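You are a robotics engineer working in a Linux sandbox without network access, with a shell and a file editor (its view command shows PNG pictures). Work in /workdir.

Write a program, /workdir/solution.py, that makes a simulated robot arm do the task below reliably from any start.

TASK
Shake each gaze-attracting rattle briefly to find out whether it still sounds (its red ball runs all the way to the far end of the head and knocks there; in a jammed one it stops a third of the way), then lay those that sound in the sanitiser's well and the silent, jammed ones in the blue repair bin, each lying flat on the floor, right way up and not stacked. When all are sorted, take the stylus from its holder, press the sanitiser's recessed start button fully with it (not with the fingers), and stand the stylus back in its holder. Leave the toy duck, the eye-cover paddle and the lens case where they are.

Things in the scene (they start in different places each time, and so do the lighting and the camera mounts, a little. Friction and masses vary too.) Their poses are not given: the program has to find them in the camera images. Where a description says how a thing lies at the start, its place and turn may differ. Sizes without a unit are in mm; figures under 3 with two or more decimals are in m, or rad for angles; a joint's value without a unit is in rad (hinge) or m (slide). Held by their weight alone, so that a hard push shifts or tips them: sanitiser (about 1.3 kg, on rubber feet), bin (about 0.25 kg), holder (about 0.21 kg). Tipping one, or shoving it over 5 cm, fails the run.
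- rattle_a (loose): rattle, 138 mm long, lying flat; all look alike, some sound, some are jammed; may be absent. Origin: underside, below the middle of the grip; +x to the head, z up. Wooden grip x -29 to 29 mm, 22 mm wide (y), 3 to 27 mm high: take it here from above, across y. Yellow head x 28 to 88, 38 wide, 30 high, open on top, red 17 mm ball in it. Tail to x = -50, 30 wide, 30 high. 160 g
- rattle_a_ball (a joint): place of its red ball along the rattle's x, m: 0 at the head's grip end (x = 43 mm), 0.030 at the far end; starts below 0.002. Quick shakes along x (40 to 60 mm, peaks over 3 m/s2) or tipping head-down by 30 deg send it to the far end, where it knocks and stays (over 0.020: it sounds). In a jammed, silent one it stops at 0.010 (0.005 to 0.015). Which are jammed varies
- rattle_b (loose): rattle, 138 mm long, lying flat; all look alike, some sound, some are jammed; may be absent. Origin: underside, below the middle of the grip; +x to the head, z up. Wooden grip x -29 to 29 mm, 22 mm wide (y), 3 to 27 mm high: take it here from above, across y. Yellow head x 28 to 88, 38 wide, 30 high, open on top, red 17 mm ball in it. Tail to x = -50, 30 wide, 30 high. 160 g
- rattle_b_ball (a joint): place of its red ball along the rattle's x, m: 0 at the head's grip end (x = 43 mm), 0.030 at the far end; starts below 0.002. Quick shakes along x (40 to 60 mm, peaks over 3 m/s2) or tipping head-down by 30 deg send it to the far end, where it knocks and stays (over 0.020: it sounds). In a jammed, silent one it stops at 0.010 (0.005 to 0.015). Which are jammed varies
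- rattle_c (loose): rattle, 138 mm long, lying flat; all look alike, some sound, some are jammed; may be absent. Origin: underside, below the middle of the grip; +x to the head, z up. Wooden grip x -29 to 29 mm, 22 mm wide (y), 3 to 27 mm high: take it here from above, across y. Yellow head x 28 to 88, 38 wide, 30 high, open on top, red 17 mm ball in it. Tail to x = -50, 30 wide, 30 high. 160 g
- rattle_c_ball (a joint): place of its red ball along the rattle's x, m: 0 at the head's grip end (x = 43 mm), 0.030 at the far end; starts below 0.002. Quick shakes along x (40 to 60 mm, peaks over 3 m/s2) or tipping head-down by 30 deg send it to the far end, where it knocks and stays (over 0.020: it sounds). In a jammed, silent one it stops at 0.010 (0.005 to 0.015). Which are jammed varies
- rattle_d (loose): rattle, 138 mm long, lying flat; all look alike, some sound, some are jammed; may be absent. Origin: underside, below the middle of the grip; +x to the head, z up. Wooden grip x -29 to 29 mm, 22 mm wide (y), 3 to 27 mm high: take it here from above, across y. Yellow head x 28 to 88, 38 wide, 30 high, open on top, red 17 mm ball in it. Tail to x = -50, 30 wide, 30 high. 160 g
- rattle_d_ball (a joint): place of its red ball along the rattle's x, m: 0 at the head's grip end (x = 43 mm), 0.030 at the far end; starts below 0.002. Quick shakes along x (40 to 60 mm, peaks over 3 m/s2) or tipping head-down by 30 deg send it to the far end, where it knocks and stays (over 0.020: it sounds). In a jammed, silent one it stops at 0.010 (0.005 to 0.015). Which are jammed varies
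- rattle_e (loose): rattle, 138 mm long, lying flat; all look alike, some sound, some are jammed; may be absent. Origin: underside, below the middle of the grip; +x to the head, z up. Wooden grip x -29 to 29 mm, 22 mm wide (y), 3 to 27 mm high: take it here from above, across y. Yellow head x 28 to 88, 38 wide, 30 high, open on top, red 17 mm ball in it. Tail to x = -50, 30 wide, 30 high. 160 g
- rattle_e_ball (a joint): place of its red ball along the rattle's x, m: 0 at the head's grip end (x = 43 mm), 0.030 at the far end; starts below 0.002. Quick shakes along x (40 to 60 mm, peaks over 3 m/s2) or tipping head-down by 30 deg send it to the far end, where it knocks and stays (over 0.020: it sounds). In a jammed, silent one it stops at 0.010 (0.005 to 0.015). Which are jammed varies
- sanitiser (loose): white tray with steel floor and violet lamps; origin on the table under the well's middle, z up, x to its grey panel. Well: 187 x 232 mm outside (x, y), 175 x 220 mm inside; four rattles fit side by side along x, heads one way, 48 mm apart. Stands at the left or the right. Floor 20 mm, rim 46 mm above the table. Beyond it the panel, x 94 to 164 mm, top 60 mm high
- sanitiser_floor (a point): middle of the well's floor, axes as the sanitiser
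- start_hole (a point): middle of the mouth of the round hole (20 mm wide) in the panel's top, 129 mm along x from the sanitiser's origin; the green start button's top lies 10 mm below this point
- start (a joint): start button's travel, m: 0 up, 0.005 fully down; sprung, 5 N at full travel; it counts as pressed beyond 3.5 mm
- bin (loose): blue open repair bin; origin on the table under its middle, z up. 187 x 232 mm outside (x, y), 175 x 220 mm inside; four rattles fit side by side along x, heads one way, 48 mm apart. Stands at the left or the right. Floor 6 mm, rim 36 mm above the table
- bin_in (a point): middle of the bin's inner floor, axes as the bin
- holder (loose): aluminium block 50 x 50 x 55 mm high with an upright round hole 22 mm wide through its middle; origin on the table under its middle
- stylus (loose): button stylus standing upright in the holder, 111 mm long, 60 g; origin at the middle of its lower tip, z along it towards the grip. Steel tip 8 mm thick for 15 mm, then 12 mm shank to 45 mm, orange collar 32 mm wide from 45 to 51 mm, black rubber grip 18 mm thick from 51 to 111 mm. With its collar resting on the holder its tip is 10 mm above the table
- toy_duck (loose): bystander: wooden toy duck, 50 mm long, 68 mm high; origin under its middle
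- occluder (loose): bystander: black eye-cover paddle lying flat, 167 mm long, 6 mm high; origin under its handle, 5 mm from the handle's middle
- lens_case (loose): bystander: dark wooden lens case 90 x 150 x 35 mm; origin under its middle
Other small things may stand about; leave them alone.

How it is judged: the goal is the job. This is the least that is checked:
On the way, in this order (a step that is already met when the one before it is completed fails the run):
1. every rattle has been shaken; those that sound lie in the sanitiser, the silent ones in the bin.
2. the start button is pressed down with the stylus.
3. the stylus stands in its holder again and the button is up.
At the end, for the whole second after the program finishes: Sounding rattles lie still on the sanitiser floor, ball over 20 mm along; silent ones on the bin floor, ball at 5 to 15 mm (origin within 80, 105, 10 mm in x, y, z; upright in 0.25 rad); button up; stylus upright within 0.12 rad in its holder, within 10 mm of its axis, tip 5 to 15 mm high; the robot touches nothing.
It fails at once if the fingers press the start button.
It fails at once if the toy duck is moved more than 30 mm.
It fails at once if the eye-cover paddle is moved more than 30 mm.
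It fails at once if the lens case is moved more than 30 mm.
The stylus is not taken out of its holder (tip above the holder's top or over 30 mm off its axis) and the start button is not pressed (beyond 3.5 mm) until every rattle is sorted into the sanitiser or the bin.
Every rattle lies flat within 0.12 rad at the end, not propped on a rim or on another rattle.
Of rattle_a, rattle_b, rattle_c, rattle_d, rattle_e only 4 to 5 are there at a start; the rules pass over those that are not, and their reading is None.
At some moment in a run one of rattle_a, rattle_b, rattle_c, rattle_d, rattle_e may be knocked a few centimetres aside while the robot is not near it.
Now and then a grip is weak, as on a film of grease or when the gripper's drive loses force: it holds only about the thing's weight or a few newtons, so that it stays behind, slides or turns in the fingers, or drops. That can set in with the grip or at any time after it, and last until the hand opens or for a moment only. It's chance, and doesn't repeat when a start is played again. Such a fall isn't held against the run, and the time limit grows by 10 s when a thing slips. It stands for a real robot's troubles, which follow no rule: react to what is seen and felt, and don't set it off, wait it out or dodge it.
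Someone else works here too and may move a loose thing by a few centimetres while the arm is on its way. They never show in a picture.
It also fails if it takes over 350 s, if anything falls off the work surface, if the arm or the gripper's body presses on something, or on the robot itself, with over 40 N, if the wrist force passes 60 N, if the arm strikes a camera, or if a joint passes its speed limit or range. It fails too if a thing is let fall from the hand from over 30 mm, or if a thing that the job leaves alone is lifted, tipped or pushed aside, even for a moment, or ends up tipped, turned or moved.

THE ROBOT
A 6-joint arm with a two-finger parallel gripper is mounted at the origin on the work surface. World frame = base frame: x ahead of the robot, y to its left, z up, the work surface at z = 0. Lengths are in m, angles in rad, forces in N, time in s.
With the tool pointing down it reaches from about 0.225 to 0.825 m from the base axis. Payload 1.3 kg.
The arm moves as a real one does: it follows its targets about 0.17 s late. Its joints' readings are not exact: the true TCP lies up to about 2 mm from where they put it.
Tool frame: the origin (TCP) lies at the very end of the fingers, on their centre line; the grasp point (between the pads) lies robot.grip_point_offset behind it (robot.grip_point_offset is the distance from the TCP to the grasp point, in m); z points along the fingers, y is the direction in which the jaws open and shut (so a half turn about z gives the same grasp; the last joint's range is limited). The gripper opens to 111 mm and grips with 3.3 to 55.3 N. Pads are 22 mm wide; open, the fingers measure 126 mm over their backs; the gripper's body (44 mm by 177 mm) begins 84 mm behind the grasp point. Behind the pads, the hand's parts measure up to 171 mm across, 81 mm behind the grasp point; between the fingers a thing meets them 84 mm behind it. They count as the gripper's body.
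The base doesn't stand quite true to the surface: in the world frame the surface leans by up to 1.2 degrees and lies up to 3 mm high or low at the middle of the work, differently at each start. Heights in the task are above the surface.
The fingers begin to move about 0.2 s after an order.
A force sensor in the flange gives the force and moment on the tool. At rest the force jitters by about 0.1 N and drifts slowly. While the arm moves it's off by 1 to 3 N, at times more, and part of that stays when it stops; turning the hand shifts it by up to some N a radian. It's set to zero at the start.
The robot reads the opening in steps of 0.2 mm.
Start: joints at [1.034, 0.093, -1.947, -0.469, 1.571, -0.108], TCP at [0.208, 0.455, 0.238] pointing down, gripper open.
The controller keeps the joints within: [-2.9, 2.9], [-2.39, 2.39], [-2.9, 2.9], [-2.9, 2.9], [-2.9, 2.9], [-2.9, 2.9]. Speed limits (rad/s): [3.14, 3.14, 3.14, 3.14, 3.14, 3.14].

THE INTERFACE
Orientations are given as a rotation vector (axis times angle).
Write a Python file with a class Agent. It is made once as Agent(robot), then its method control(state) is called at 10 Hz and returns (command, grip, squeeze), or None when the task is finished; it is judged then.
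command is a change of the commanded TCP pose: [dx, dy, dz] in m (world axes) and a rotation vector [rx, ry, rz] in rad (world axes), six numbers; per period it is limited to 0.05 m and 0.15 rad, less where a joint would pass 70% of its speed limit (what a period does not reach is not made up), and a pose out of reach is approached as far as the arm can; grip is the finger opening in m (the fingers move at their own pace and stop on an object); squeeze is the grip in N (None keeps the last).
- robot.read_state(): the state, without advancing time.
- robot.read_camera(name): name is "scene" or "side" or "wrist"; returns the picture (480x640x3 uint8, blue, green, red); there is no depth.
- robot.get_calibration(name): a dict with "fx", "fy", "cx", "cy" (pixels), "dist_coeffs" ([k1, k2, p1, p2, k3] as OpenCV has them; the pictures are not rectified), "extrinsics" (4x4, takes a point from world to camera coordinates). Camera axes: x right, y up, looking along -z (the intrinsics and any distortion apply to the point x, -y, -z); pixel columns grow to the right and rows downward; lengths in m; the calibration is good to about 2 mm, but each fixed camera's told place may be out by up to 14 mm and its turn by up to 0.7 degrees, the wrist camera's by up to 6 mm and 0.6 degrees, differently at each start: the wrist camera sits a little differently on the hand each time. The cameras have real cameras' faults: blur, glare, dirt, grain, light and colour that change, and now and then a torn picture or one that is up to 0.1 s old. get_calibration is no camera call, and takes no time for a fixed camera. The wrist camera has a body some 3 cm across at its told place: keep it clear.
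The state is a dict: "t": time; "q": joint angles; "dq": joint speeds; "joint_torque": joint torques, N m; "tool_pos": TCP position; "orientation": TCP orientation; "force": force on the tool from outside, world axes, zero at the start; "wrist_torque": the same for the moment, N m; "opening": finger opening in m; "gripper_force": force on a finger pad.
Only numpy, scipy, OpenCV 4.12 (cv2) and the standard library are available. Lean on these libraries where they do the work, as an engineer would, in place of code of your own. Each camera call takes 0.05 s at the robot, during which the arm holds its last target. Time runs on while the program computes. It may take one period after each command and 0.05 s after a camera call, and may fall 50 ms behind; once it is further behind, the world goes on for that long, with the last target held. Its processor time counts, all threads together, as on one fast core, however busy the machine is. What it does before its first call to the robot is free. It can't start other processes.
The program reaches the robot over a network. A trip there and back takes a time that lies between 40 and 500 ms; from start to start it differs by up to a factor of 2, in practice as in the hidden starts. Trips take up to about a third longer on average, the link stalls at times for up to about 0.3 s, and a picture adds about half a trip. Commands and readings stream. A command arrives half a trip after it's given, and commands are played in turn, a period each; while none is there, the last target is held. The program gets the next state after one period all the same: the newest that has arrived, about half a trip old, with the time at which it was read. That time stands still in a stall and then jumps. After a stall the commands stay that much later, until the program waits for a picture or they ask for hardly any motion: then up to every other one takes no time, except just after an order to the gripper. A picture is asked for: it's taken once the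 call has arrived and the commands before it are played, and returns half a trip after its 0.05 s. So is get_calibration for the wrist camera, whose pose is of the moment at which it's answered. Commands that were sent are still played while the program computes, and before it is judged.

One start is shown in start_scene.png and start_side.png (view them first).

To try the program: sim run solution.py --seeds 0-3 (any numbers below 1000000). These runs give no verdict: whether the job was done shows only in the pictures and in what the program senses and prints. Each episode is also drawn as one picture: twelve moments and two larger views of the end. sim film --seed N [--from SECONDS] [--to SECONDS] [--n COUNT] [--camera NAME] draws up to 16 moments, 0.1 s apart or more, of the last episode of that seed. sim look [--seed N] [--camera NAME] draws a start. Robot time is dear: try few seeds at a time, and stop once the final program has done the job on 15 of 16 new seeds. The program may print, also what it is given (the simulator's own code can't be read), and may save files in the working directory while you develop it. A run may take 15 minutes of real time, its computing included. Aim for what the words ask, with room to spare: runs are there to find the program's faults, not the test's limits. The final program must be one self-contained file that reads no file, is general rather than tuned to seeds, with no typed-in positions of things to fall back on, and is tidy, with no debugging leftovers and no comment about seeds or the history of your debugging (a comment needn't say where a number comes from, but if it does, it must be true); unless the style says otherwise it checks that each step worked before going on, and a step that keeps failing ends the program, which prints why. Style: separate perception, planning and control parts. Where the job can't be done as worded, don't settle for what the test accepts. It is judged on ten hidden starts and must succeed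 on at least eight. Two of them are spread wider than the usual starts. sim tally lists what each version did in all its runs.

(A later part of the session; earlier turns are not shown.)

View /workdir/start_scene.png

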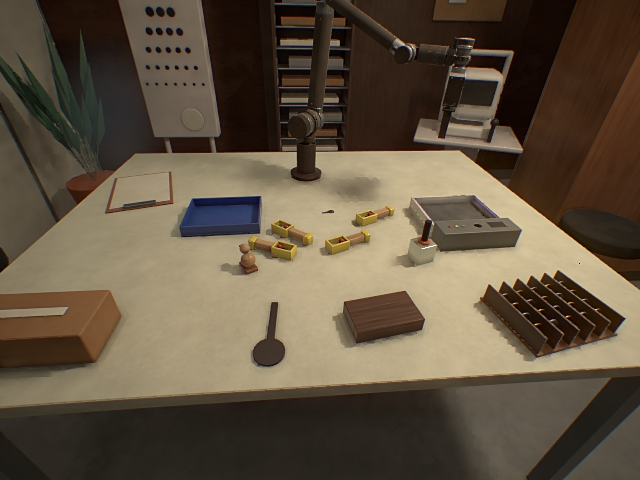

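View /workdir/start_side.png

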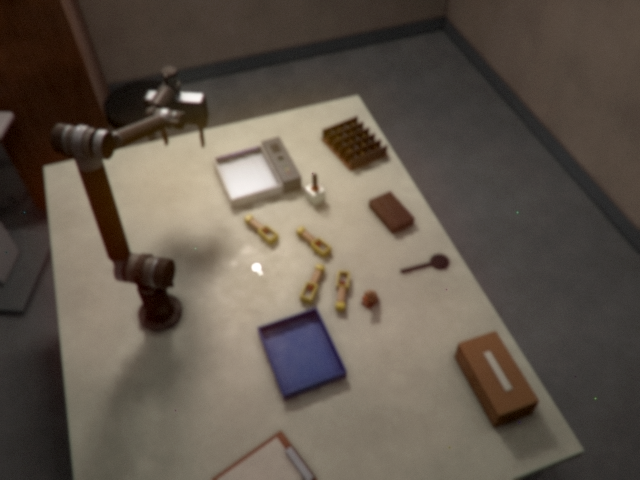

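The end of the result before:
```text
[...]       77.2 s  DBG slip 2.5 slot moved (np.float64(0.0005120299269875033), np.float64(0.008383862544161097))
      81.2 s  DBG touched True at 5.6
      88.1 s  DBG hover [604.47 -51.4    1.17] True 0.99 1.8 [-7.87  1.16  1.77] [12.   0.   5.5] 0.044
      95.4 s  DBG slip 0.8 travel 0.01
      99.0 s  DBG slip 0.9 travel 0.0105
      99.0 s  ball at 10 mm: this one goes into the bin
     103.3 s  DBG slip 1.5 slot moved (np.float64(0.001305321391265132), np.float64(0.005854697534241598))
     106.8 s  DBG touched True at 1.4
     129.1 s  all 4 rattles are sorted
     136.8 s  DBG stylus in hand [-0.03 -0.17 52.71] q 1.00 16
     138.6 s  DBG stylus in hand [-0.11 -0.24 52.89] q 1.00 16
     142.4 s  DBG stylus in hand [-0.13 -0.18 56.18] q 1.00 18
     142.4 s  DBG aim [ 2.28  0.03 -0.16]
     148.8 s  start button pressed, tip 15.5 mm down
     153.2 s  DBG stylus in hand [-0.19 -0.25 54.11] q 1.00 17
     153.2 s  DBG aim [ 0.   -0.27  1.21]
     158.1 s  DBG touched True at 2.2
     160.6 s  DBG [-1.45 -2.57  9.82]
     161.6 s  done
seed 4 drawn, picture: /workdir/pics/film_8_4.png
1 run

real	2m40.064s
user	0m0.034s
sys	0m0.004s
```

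View /workdir/pics/film_8_4.png

```bash
cd /workdir; cat > dev/v.py <<'E'
# usage: v.py tag t0 t1  -> wrist shots;  with 'log' -> log lines
import sys,pickle,numpy as np,cv2
np.set_printoptions(precision=2,suppress=True,linewidth=170)
d=pickle.load(open(f'/workdir/data/r_{sys.argv[1]}.pkl','rb')); t0,t1=map(float,sys.argv[2:4])
if len(sys.argv)>4:
    for st,T,g,l in d['log']:
        if t0<=st['t']<=t1: print('%.2f'%st['t'],T[:3,3]*1e3,st['tool_pos']*1e3,st['force'],st['wrist_torque']*100,'%.1f %.1f'%(st['opening']*1e3,st['gripper_force']),l)
else:
    ims=[]
    for im,st in d['shots']:
        if t0<=st['t']<=t1:
            im=np.clip(im*(170/np.percentile(im,75)),0,255).astype(np.uint8); cv2.putText(im,'%.1f'%st['t'],(5,25),0,.8,(255,0,255),2); ims.append(im)
    c=3 if len(ims)<=9 else 4 if len(ims)<=16 else 6
    ims+=[ims[0]*0]*(-len(ims)%c); m=np.vstack([np.hstack(ims[i:i+c]) for i in range(0,len(ims),c)]); cv2.imwrite('/workdir/m.png',cv2.resize(m,None,fx=3/c,fy=3/c,interpolation=cv2.INTER_AREA))
E
python3 dev/v.py 25163 19 28.2 log;echo; python3 dev/v.py 25163 55 57.5 log; echo; python3 dev/v.py 25163 145 148.8 log; python3 - <<'E'
import pickle,cv2,numpy as np
d=pickle.load(open('/workdir/data/r_25163.pkl','rb'));S=d['shots'];print([round(s[1]['t'],1) for s in S])
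P=[min(S,key=lambda s:abs(s[1]['t']-t))[0] for t in (18.6,25.6,30.8,77,109,133,138.5,142.3,153.1)]
cv2.imwrite('/workdir/m.png',np.vstack([np.hstack(P[i:i+3]) for i in (0,3,6)]))
E
```

View /workdir/m.png

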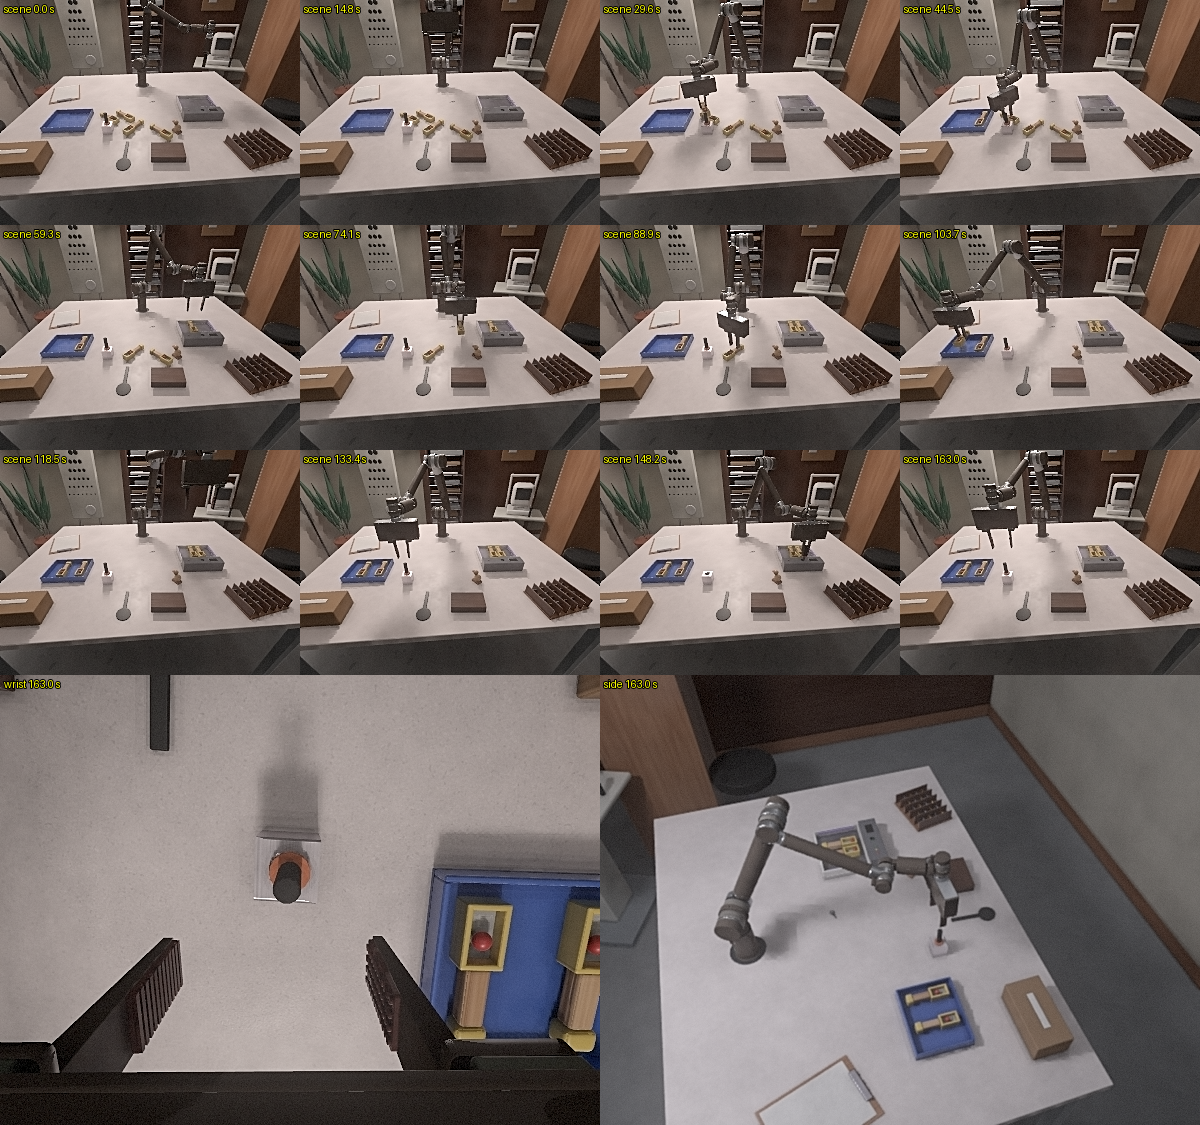

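```text
19.02 [ 499.54 -128.48   52.49] [ 499.44 -128.64   56.07] [-0.48  1.24 -0.63] [ 1.74  2.55 -0.55] 43.9 0.0 False
19.12 [ 499.56 -128.43   50.73] [ 499.53 -128.68   55.86] [-0.35  1.44 -0.52] [ 3.18  2.38 -1.  ] 43.9 0.0 False
19.23 [ 499.59 -128.38   48.98] [ 499.47 -128.7    54.66] [-0.15  1.71 -0.4 ] [ 3.23  2.19 -0.42] 43.9 0.0 False
19.32 [ 499.61 -128.33   47.23] [ 499.41 -128.73   53.04] [-0.    1.04 -0.26] [2.91 1.73 0.45] 43.9 0.0 False
19.43 [ 499.61 -128.33   46.01] [ 499.39 -128.76   51.32] [-0.31  1.25 -0.19] [ 0.88  1.1  -0.63] 43.9 0.0 False
19.52 [ 499.61 -128.33   43.59] [ 499.39 -128.8    49.58] [ 0.05  1.59 -0.19] [3.49 1.1  0.04] 43.9 0.0 False
19.62 [ 499.61 -128.33   39.95] [ 499.36 -128.84   48.03] [ 0.21  2.22 -0.48] [ 4.78  2.01 -0.47] 43.9 0.0 False
19.72 [ 499.61 -128.33   36.32] [ 499.46 -128.89   46.56] [-0.38  1.57 -0.01] [ 2.2   2.01 -0.86] 43.9 0.0 False
19.82 [ 499.61 -128.33   32.68] [ 499.52 -128.91   44.43] [-0.64  1.75 -0.2 ] [ 2.99  3.18 -0.37] 43.9 0.0 False
19.93 [ 499.61 -128.33   29.04] [ 499.45 -128.89   41.03] [-0.14  2.6  -0.25] [ 5.45  3.13 -0.81] 43.9 0.0 False
20.02 [ 499.61 -128.33   25.41] [ 499.4  -128.88   37.81] [ 0.52  0.99 -1.25] [1.85 0.48 0.55] 43.9 0.0 False
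20.12 [ 499.61 -128.33   21.77] [ 499.4  -128.88   33.9 ] [-0.48  1.8  -0.77] [ 2.66  2.85 -0.46] 43.9 0.0 False
20.23 [ 499.61 -128.33   18.13] [ 499.41 -128.88   30.29] [ 0.69  1.51 -0.02] [2.04 1.15 0.49] 43.9 0.0 False
20.32 [ 499.61 -128.33   14.5 ] [ 499.43 -128.88   26.68] [ 0.53  1.14 -0.24] [ 2.33 -0.51  0.75] 43.9 0.0 False
20.43 [ 499.61 -128.33   10.86] [ 499.43 -128.87   23.04] [ 1.01  1.17 -0.33] [1.87 0.32 1.09] 43.9 0.0 False
20.52 [ 499.61 -128.33    8.44] [ 499.49 -128.67   19.41] [-0.    1.11 -0.55] [ 1.5   2.38 -0.15] 43.9 0.0 False
20.62 [ 499.61 -128.33    7.23] [ 499.56 -128.41   16.09] [-0.11  0.92 -0.25] [ 1.39  2.94 -0.13] 43.9 0.0 False
20.73 [ 499.61 -128.33    7.23] [ 499.52 -128.23   12.28] [-0.56  1.03 -0.2 ] [ 1.12  3.07 -1.  ] 43.9 0.0 False
20.82 [ 499.61 -128.33    7.23] [ 499.5  -128.15    9.6 ] [0.05 0.9  0.44] [0.39 2.12 0.03] 43.9 0.0 False
20.92 [ 499.61 -128.33    7.23] [ 499.51 -128.13    8.12] [-0.84  1.28 -0.46] [ 2.66  4.08 -1.5 ] 43.9 0.0 False
21.02 [ 499.61 -128.33    7.23] [ 499.61 -128.16    7.56] [-1.31  1.73 -0.36] [ 2.86  3.79 -1.25] 43.9 0.0 False
21.12 [ 499.61 -128.33    7.23] [ 499.65 -128.17    7.42] [-1.4   1.71  0.14] [ 3.03  5.84 -1.51] 43.9 0.0 False
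21.23 [ 499.61 -128.33    7.23] [ 499.65 -128.17    7.37] [-0.92  1.46  0.21] [ 1.96  5.23 -1.59] 43.9 0.0 False
21.32 [ 499.61 -128.33    7.23] [ 499.63 -128.16    7.34] [-1.01  1.19  0.14] [ 2.45  5.45 -1.24] 42.8 0.0 False
21.42 [ 499.61 -128.33    7.23] [ 499.61 -128.16    7.32] [-1.21  1.7  -0.08] [ 2.44  5.26 -1.26] 31.7 0.0 False
21.52 [ 499.61 -128.33    7.23] [ 499.61 -128.21    7.33] [-1.12  1.68 -0.02] [ 3.51  2.29 -1.76] 21.9 45.0 False
21.62 [ 499.61 -128.33    7.23] [ 499.62 -128.21    7.33] [-1.14  2.01  0.13] [ 4.85  6.68 -1.66] 21.9 45.0 False
21.73 [ 499.61 -128.33   10.36] [ 499.62 -128.21    7.33] [-1.1   1.82  0.24] [ 3.71  5.28 -1.27] 21.9 45.0 True
21.82 [ 499.61 -128.33   16.63] [ 499.62 -128.21    7.33] [-0.98  1.75  0.21] [ 3.04  4.78 -1.6 ] 21.9 45.0 True
21.93 [ 499.61 -128.33   26.03] [ 499.61 -128.21    7.32] [-1.26  1.89  0.31] [ 2.97  5.44 -1.43] 21.9 45.0 True
22.02 [ 495.46 -132.52   29.53] [ 499.06 -127.95    7.36] [0.55 2.23 0.47] [ -1.53 -17.01  -0.66] 21.9 45.0 True
22.12 [ 488.85 -139.21   29.53] [ 496.36 -126.62    9.76] [-0.3   1.28 -3.86] [ 3.46  4.46 -0.73] 21.9 45.0 True
22.23 [ 484.44 -143.67   29.53] [ 496.51 -128.12   18.7 ] [ 0.75  1.97 -2.51] [ 2.77 -0.64  0.02] 21.9 45.0 True
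22.32 [ 482.24 -145.9    29.53] [ 496.66 -129.36   25.31] [ 0.6   1.63 -2.12] [ 3.66 -3.7  -0.17] 21.9 45.0 True
22.42 [ 482.24 -145.9    29.53] [ 493.48 -132.43   28.64] [ 0.69  1.83 -2.74] [ 1.39 -1.57  0.3 ] 21.9 45.0 True
22.52 [ 482.24 -145.9    29.53] [ 485.81 -141.82   28.66] [-0.24  1.9  -2.4 ] [3.97 3.3  0.04] 21.9 45.0 True
22.62 [ 482.24 -145.9    29.53] [ 481.25 -149.29   28.77] [-1.03 -0.33 -2.52] [-29.33  13.99   0.  ] 21.9 45.0 True
22.72 [ 482.24 -145.9    29.53] [ 482.58 -145.27   29.19] [-0.42  1.43 -1.44] [10.95  2.93  0.37] 21.9 33.7 True
22.82 [ 482.24 -145.9    29.53] [ 481.98 -145.57   29.27] [-0.21  1.46 -2.94] [ 3.45  1.71 -0.18] 21.9 45.0 True
22.93 [ 506.18 -121.43   29.55] [ 481.99 -145.97   29.42] [ 0.48  0.76 -2.67] [ 1.43 -0.21  0.66] 21.9 45.0 True
23.19 [ 497.04 -130.77   29.54] [ 481.91 -146.31   29.44] [ 0.02  1.42 -1.93] [1.43 2.12 0.35] 21.9 45.0 True
23.29 [ 467.44 -161.02   29.52] [ 482.13 -146.67   29.51] [-2.98 -0.43 -2.62] [-19.39  25.96  -2.01] 21.9 45.0 True
23.39 [ 458.29 -170.37   29.51] [ 497.31 -129.22   33.2 ] [ 1.94  1.61 -1.55] [ 13.88 -17.57  -1.1 ] 21.9 45.0 True
23.48 [ 482.24 -145.9    29.53] [ 497.49 -127.53   32.73] [ 1.71  2.73 -2.24] [  8.23 -16.02  -0.21] 21.9 45.0 True
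23.59 [ 506.18 -121.43   29.55] [ 478.64 -149.1    28.6 ] [-0.65  1.87 -3.59] [ 5.98  6.52 -0.14] 21.9 45.0 True
23.69 [ 497.04 -130.77   29.54] [ 465.96 -167.26   27.9 ] [-4.14 -5.51 -2.25] [-76.42  46.67   0.61] 21.9 45.0 True
23.79 [ 467.44 -161.02   29.52] [ 475.58 -152.79   29.42] [-1.53  0.69 -2.54] [ 4.13 16.59 -0.27] 21.9 45.0 True
23.89 [ 458.29 -170.37   29.51] [ 494.16 -134.44   32.46] [ 0.46  0.59 -1.61] [-2.49 -7.62 -1.7 ] 21.9 45.0 True
23.99 [ 482.24 -145.9    29.53] [ 496.33 -128.27   31.99] [ 1.56  3.55 -2.06] [14.29 -9.89 -0.7 ] 21.9 45.0 True
24.08 [ 506.18 -121.43   29.55] [ 481.37 -146.03   28.59] [ 0.38  1.82 -1.45] [3.81 6.94 0.08] 21.9 45.0 True
24.19 [ 497.04 -130.77   29.54] [ 465.88 -167.49   27.31] [-3.59 -5.99 -2.5 ] [-91.53  53.18   0.67] 21.9 45.0 True
24.28 [ 467.44 -161.02   29.52] [ 474.32 -153.63   28.58] [-2.51  2.37 -3.16] [12.41 20.85 -1.15] 21.9 45.0 True
24.39 [ 458.29 -170.37   29.51] [ 493.87 -135.08   32.07] [ 1.41  0.77 -2.64] [ -2.7  -12.22  -0.08] 21.9 45.0 True
24.48 [ 482.24 -145.9    29.53] [ 497.15 -126.03   31.85] [ 2.31  6.73 -3.74] [ 60.85 -12.85  -0.98] 21.9 45.0 True
24.59 [ 482.24 -145.9    29.53] [ 479.38 -148.43   27.96] [-0.53  2.39 -3.33] [5.4  6.63 0.43] 21.9 45.0 True
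24.69 [ 482.24 -145.9    29.53] [ 465.83 -167.32   27.07] [-4.01 -4.6  -2.25] [-78.36  49.02   1.38] 21.9 45.0 True
24.79 [ 482.24 -145.9    29.53] [ 473.71 -153.1    28.19] [ 0.    1.03 -2.18] [ 2.12  3.88 -0.2 ] 21.9 45.0 True
24.88 [ 482.24 -145.9    29.53] [ 481.06 -142.52   30.07] [ 1.21  3.77 -2.51] [ 40.57 -17.51  -1.27] 21.9 45.0 True
24.99 [ 482.24 -145.9    29.53] [ 480.44 -148.11   30.78] [-0.48  0.55 -2.09] [-8.63  7.31 -0.46] 21.9 45.0 True
25.09 [ 482.24 -145.9    29.53] [ 481.25 -148.74   31.14] [ 0.3   1.63 -2.68] [4.97 0.76 0.49] 21.9 45.0 True
25.19 [ 482.24 -145.9    29.53] [ 481.23 -149.5    31.35] [-0.43  2.03 -2.29] [ 5.91  4.41 -1.44] 21.9 45.0 True
25.29 [ 482.24 -145.9    29.53] [ 482.03 -147.1    30.64] [-0.69  1.22 -2.22] [ 3.24  5.47 -1.22] 21.9 45.0 True
25.39 [ 482.24 -145.9    29.53] [ 482.11 -146.19   30.09] [-0.79  0.75 -2.52] [ 0.36  3.3  -0.39] 21.9 45.0 True
25.49 [ 506.18 -121.42   29.7 ] [ 482.02 -145.74   29.69] [-0.16  0.77 -2.33] [ 0.77  2.13 -0.33] 21.9 45.0 True
25.77 [ 497.03 -130.77   29.63] [ 482.42 -145.83   29.73] [ 0.01  1.02 -2.24] [ 0.51  1.16 -0.41] 21.9 45.0 True
25.87 [ 467.44 -161.03   29.43] [ 484.56 -145.2    29.28] [-2.37 -1.89 -2.92] [-28.88  24.59  -0.51] 21.9 45.0 True
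25.96 [ 458.3  -170.37   29.37] [ 497.44 -129.78   30.07] [ 1.77 -0.18 -2.06] [-2.27 -7.38  0.06] 21.9 45.0 True
26.06 [ 482.24 -145.9    29.53] [ 498.82 -125.2    29.78] [ 2.79  3.6  -2.52] [ 18.49 -19.46   0.07] 21.9 45.0 True
26.17 [ 506.18 -121.42   29.7 ] [ 478.97 -148.75   25.95] [ 0.72  2.3  -3.16] [5.05 3.91 0.28] 21.9 45.0 True
26.26 [ 497.03 -130.77   29.63] [ 467.34 -165.64   25.61] [-3.64 -4.68 -2.83] [-64.8   40.07   0.09] 21.9 45.0 True
26.37 [ 467.44 -161.03   29.43] [ 477.09 -149.77   27.02] [-2.25  1.61 -3.82] [ 5.94 13.85 -0.94] 21.9 45.0 True
26.47 [ 458.3  -170.37   29.37] [ 495.25 -132.93   31.12] [ 0.63  2.07 -2.01] [ 23.75 -20.9   -1.86] 21.9 45.0 True
26.57 [ 482.24 -145.9    29.53] [ 497.23 -126.82   30.81] [ 2.46  3.89 -1.79] [ 24.43 -25.11  -0.37] 21.9 45.0 True
26.67 [ 506.18 -121.42   29.7 ] [ 479.83 -147.89   27.26] [ 0.19  2.27 -3.86] [ 5.12  5.64 -0.37] 21.9 45.0 True
26.77 [ 497.03 -130.77   29.63] [ 466.86 -165.51   26.52] [-2.79 -2.82 -3.1 ] [-42.11  34.95  -0.63] 21.9 45.0 True
26.87 [ 467.44 -161.03   29.43] [ 475.57 -152.4    28.02] [-1.72  1.21 -3.1 ] [-1.42 18.67  0.12] 21.9 45.0 True
26.96 [ 458.3  -170.37   29.37] [ 493.08 -135.88   31.62] [ 0.88  0.81 -1.78] [ -4.35 -11.9   -1.21] 21.9 45.0 True
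27.07 [ 482.24 -145.9    29.53] [ 496.37 -128.11   31.48] [ 1.11  4.28 -2.  ] [12.29 -9.88  0.31] 21.9 45.0 True
27.17 [ 482.24 -145.9    29.53] [ 479.6  -147.72   27.8 ] [-0.65  3.06 -3.13] [ 4.64  6.47 -0.41] 21.9 45.0 True
27.27 [ 482.24 -145.9    29.53] [ 465.88 -167.33   26.82] [-3.79 -5.24 -1.77] [-79.89  46.25   0.6 ] 21.9 45.0 True
27.37 [ 482.24 -145.9    29.53] [ 474.74 -150.72   27.93] [-0.15  2.66 -3.37] [10.44 -0.31 -1.09] 21.9 45.0 True
27.46 [ 482.24 -145.9    29.53] [ 480.51 -143.78   29.8 ] [ 0.84  2.08 -2.73] [13.38 -9.41  0.08] 21.9 45.0 True
27.57 [ 482.24 -145.9    29.53] [ 480.66 -147.88   30.55] [-0.11  1.31 -2.25] [2.66 0.47 0.37] 21.9 45.0 True
27.67 [ 482.24 -145.9    29.53] [ 480.7  -150.01   30.95] [-0.28  1.47 -3.09] [ 2.68  0.93 -0.12] 21.9 45.0 True
27.77 [ 482.24 -145.9    29.53] [ 481.41 -148.68   31.06] [-0.74  1.27 -2.69] [ 3.39  3.49 -0.54] 21.9 45.0 True
27.87 [ 482.24 -145.9    29.53] [ 482.41 -146.57   31.03] [-0.35  1.14 -1.55] [ 2.19  2.2  -0.93] 21.9 45.0 True
27.96 [ 482.24 -145.9    29.53] [ 482.41 -145.88   30.41] [-0.77  0.95 -2.03] [ 0.5   4.3  -0.53] 21.9 45.0 True
28.07 [ 482.24 -145.9    33.63] [ 482.3  -145.65   29.96] [-0.48  0.94 -2.25] [ 0.57  3.65 -0.03] 21.9 45.0 True

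55.03 [411.54 322.44  55.32] [413.51 323.88  72.33] [ 0.37  4.11 -2.76] [ 9.71 -1.   -4.24] 21.9 45.0 True
55.13 [411.54 322.44  51.42] [413.79 323.9   69.33] [ 0.87  4.83 -1.78] [11.71 -0.87 -4.33] 21.9 45.0 True
55.23 [411.54 322.44  47.53] [412.49 323.13  63.58] [ 0.87  3.73 -2.38] [ 9.11 -1.75 -4.09] 21.9 45.0 True
55.33 [411.54 322.44  43.64] [412.19 322.94  58.7 ] [ 0.28  3.9  -2.1 ] [10.25 -1.47 -3.96] 21.9 45.0 True
55.43 [411.54 322.44  39.74] [411.86 322.71  53.95] [ 0.48  4.72 -2.49] [11.4  -1.6  -4.52] 21.9 45.0 True
55.53 [411.54 322.44  35.85] [411.73 322.65  49.64] [ 0.37  3.9  -2.62] [10.   -2.35 -3.73] 21.9 45.0 True
55.63 [411.54 322.44  31.95] [411.65 322.61  45.51] [ 0.07  3.58 -1.15] [ 8.42 -0.33 -3.83] 21.9 45.0 True
55.73 [411.54 322.44  29.36] [411.62 322.57  41.5 ] [ 0.67  4.11 -1.85] [ 9.82 -0.91 -3.33] 21.9 45.0 True
55.83 [411.54 322.44  28.06] [411.6  322.56  37.57] [ 0.86  3.71 -0.96] [ 9.16 -1.45 -3.79] 21.9 45.0 True
55.93 [411.54 322.44  28.06] [411.52 322.51  33.75] [ 0.73  4.22 -1.37] [10.94 -2.28 -4.36] 21.9 45.0 True
56.02 [411.54 322.44  28.06] [411.47 322.48  30.98] [ 0.24  4.   -2.53] [10.17 -1.5  -3.01] 21.9 45.0 True
56.13 [411.54 322.44  28.06] [412.12 322.81  29.73] [ 0.82  4.06 -0.53] [ 9.1  -5.86 -5.05] 21.9 45.0 True
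56.23 [411.54 322.44  28.06] [412.47 322.95  29.49] [ 0.09  4.07 -0.1 ] [ 3.58 -7.73 -5.44] 21.9 45.0 True
56.33 [411.54 322.44  28.06] [412.6  322.99  29.39] [-0.2   3.8   0.98] [ 1.36 -8.19 -5.27] 21.9 45.0 True
56.43 [411.54 322.44  28.06] [412.65 323.01  29.33] [-0.29  3.24  1.39] [-0.32 -9.39 -6.25] 21.9 45.0 True
56.53 [411.54 322.44  28.06] [412.68 323.04  29.28] [-0.4   3.56  2.1 ] [ -2.66 -10.44  -6.73] 21.9 45.0 True
56.63 [411.54 322.44  28.06] [412.65 322.97  29.22] [0.17 3.57 2.15] [  2.53 -23.52  -4.37] 21.9 45.0 True
56.73 [411.54 322.44  28.06] [412.64 322.98  29.17] [0.47 3.72 2.52] [  0.63 -28.21  -4.28] 21.9 45.0 True
56.83 [412.64 322.99  29.15] [412.64 322.99  29.15] [0.64 3.24 3.02] [ -0.29 -29.79  -4.16] 21.9 45.0 True
56.93 [412.64 322.99  29.15] [412.63 322.99  29.11] [0.62 3.23 3.25] [ -0.51 -32.06  -4.51] 21.9 45.0 False
57.02 [412.64 322.99  29.15] [412.62 322.98  29.09] [0.44 3.89 3.55] [ -0.66 -34.16  -4.5 ] 21.9 45.0 False
57.13 [412.64 322.99  29.15] [412.62 322.97  29.09] [0.6  3.49 3.76] [ -1.23 -32.74  -5.19] 21.9 45.0 False
57.23 [412.64 322.99  29.15] [412.23 323.12  28.89] [2.13 3.62 0.49] [  7.09 -15.78  -3.49] 22.3 0.0 False
57.33 [412.64 322.99  33.4 ] [409.39 323.23  26.74] [ 0.56  4.28 -0.56] [10.42 -0.25 -4.44] 28.8 0.0 False
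57.43 [412.64 322.99  41.9 ] [410.38 321.59  26.65] [ 0.67  4.4  -1.59] [11.76 -1.31 -4.59] 29.9 0.0 False

145.03 [552.44 341.76 114.59] [552.83 342.26 118.21] [ 0.01  3.99 -1.08] [10.23  1.61 -4.23] 17.2 45.0 True
145.13 [552.44 341.76 113.62] [552.54 342.54 117.15] [ 0.35  3.71 -0.92] [ 8.88  1.74 -3.67] 17.2 45.0 True
145.24 [552.44 341.76 112.65] [552.43 342.59 116.03] [ 0.21  4.01 -0.6 ] [ 9.81  1.84 -3.97] 17.2 45.0 True
145.34 [552.44 341.76 111.68] [552.41 342.57 115.03] [ 0.31  3.52 -1.53] [ 9.28  1.46 -3.25] 17.2 45.0 True
145.44 [552.44 341.76 110.7 ] [552.4  342.53 114.03] [ 0.29  3.49 -1.01] [ 8.56  0.06 -2.5 ] 17.2 45.0 True
145.54 [552.44 341.76 109.73] [552.38 342.56 113.05] [ 0.2   3.73 -1.11] [ 8.62  0.56 -2.84] 17.2 45.0 True
145.63 [552.44 341.76 108.76] [552.39 342.53 112.15] [-0.2   3.58 -0.85] [ 8.38  2.44 -3.35] 17.2 45.0 True
145.74 [552.44 341.76 107.78] [552.37 342.55 111.09] [-0.42  3.42 -1.04] [ 8.01  3.36 -3.79] 17.2 45.0 True
145.84 [552.44 341.76 106.81] [552.37 342.55 110.11] [ 0.45  3.89 -0.69] [ 9.83  1.11 -3.78] 17.2 45.0 True
145.94 [552.44 341.76 105.84] [552.38 342.53 109.14] [ 1.1   3.53 -0.51] [ 8.74 -0.6  -2.64] 17.2 45.0 True
146.04 [552.44 341.76 104.86] [552.36 342.55 108.16] [ 0.17  4.04 -0.74] [10.78  1.8  -4.24] 17.2 45.0 True
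146.14 [552.44 341.76 103.89] [552.38 342.54 107.19] [ 0.6   4.31 -0.04] [ 9.97 -0.07 -3.53] 17.2 45.0 True
146.24 [552.44 341.76 102.92] [552.37 342.54 106.22] [ 0.74  3.82 -1.11] [ 9.42 -0.55 -2.98] 17.2 45.0 True
146.29 [552.44 341.76 101.95] [552.38 342.53 105.73] [ 0.84  3.78 -1.11] [ 9.49 -0.   -3.76] 17.2 45.0 True
146.29 [552.44 341.76 100.97] [552.38 342.53 105.73] [ 0.84  3.78 -1.11] [ 9.49 -0.   -3.76] 17.2 45.0 True
146.54 [552.44 341.76 100.  ] [552.65 342.68 103.92] [0.63 3.96 0.29] [ 7.17  4.21 -2.51] 17.2 45.0 True
146.64 [552.44 341.76  99.03] [552.69 342.71 103.65] [0.85 4.1  0.35] [ 7.07  3.42 -2.92] 17.2 45.0 True
146.73 [552.44 341.76  98.05] [552.75 342.74 103.31] [1.07 4.1  0.67] [ 6.85  6.39 -3.31] 17.2 45.0 True
146.84 [552.44 341.76  97.08] [552.84 342.78 102.6 ] [0.54 4.2  1.27] [ 5.38  8.17 -3.41] 17.2 45.0 True
146.93 [552.44 341.76  96.11] [552.92 342.83 101.94] [0.05 3.71 2.19] [ 3.   13.41 -2.96] 17.2 45.0 True
147.04 [552.44 341.76  95.13] [553.02 342.88 101.07] [-0.01  3.89  3.3 ] [ 0.54 18.17 -3.1 ] 17.2 45.0 True
147.14 [552.44 341.76  94.16] [553.07 342.91 100.23] [-0.58  3.71  3.54] [-2.18 24.24 -2.85] 17.2 45.0 True
147.24 [552.44 341.76  93.19] [553.46 343.11  99.87] [-0.37  3.05  5.28] [-5.77 30.91 -2.62] 17.2 45.0 True
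147.34 [552.44 341.76  92.22] [553.97 343.39  99.8 ] [-1.36  2.72  6.47] [-10.15  38.51  -2.85] 17.2 45.0 True
147.44 [554.5  343.67  99.76] [554.5  343.67  99.76] [-0.94  2.84  7.97] [-12.49  42.71  -3.21] 17.2 45.0 True
147.54 [554.5  343.67  99.76] [555.   343.96  99.7 ] [-1.72  2.54  9.26] [-16.24  49.16  -2.73] 17.2 45.0 True
147.63 [554.5  343.67  99.76] [555.47 344.22  99.66] [-2.11  3.47 10.13] [-15.28  53.14  -3.65] 17.2 45.0 True
147.73 [554.5  343.67  99.76] [555.98 344.51  99.62] [-2.22  2.65 11.08] [-19.52  57.47  -3.77] 17.2 45.0 True
147.84 [554.5  343.67  99.76] [556.   344.53  99.63] [-2.14  2.93 10.64] [-18.1   54.29  -3.83] 17.2 45.0 True
147.93 [554.5  343.67  99.76] [556.01 344.53  99.63] [-2.13  2.85 10.62] [-20.83  53.55  -2.9 ] 17.2 45.0 True
148.04 [554.38 343.57 101.74] [555.97 344.53  99.63] [-1.9   2.46 10.58] [-18.81  44.25  -3.08] 17.2 45.0 True
148.14 [554.15 343.35 105.68] [555.97 344.52  99.63] [-1.75  2.55 10.54] [-17.56  39.45  -3.49] 17.2 45.0 True
148.24 [553.81 343.03 111.59] [555.95 344.52  99.62] [-1.71  2.45 10.76] [-16.1   38.63  -3.48] 17.2 45.0 True
148.34 [553.47 342.71 117.5 ] [555.92 344.51  99.64] [-0.73  3.09 10.97] [-7.43 21.59 -3.71] 17.2 45.0 True
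148.44 [553.12 342.39 123.42] [555.49 344.32  99.78] [2.39 4.37 5.84] [ 29.85 -43.81  -3.22] 17.2 45.0 True
148.54 [552.78 342.07 129.33] [552.94 343.03  99.96] [1.75 4.81 3.69] [ 22.67 -25.76  -3.26] 17.2 45.0 True
148.64 [552.55 341.86 133.27] [550.7  341.89 103.12] [0.86 4.21 0.56] [15.29 -8.77 -4.26] 17.2 45.0 True
148.73 [552.44 341.76 135.24] [549.11 341.14 107.45] [ 0.48  3.66 -2.03] [ 8.64  0.27 -3.52] 17.2 45.0 True
[2.9, 4.8, 6.5, 8.3, 10.2, 12.2, 16.8, 18.8, 23.1, 25.7, 28.2, 30.9, 37.2, 40.1, 42.0, 46.2, 48.6, 52.9, 59.3, 62.0, 64.1, 68.4, 71.1, 71.6, 77.2, 83.6, 86.3, 88.1, 92.2, 95.4, 99.0, 103.3, 109.2, 111.3, 114.2, 116.1, 118.0, 119.8, 121.7, 125.3, 129.1, 132.7, 136.8, 138.6, 142.4, 153.0, 153.2, 160.6]
```

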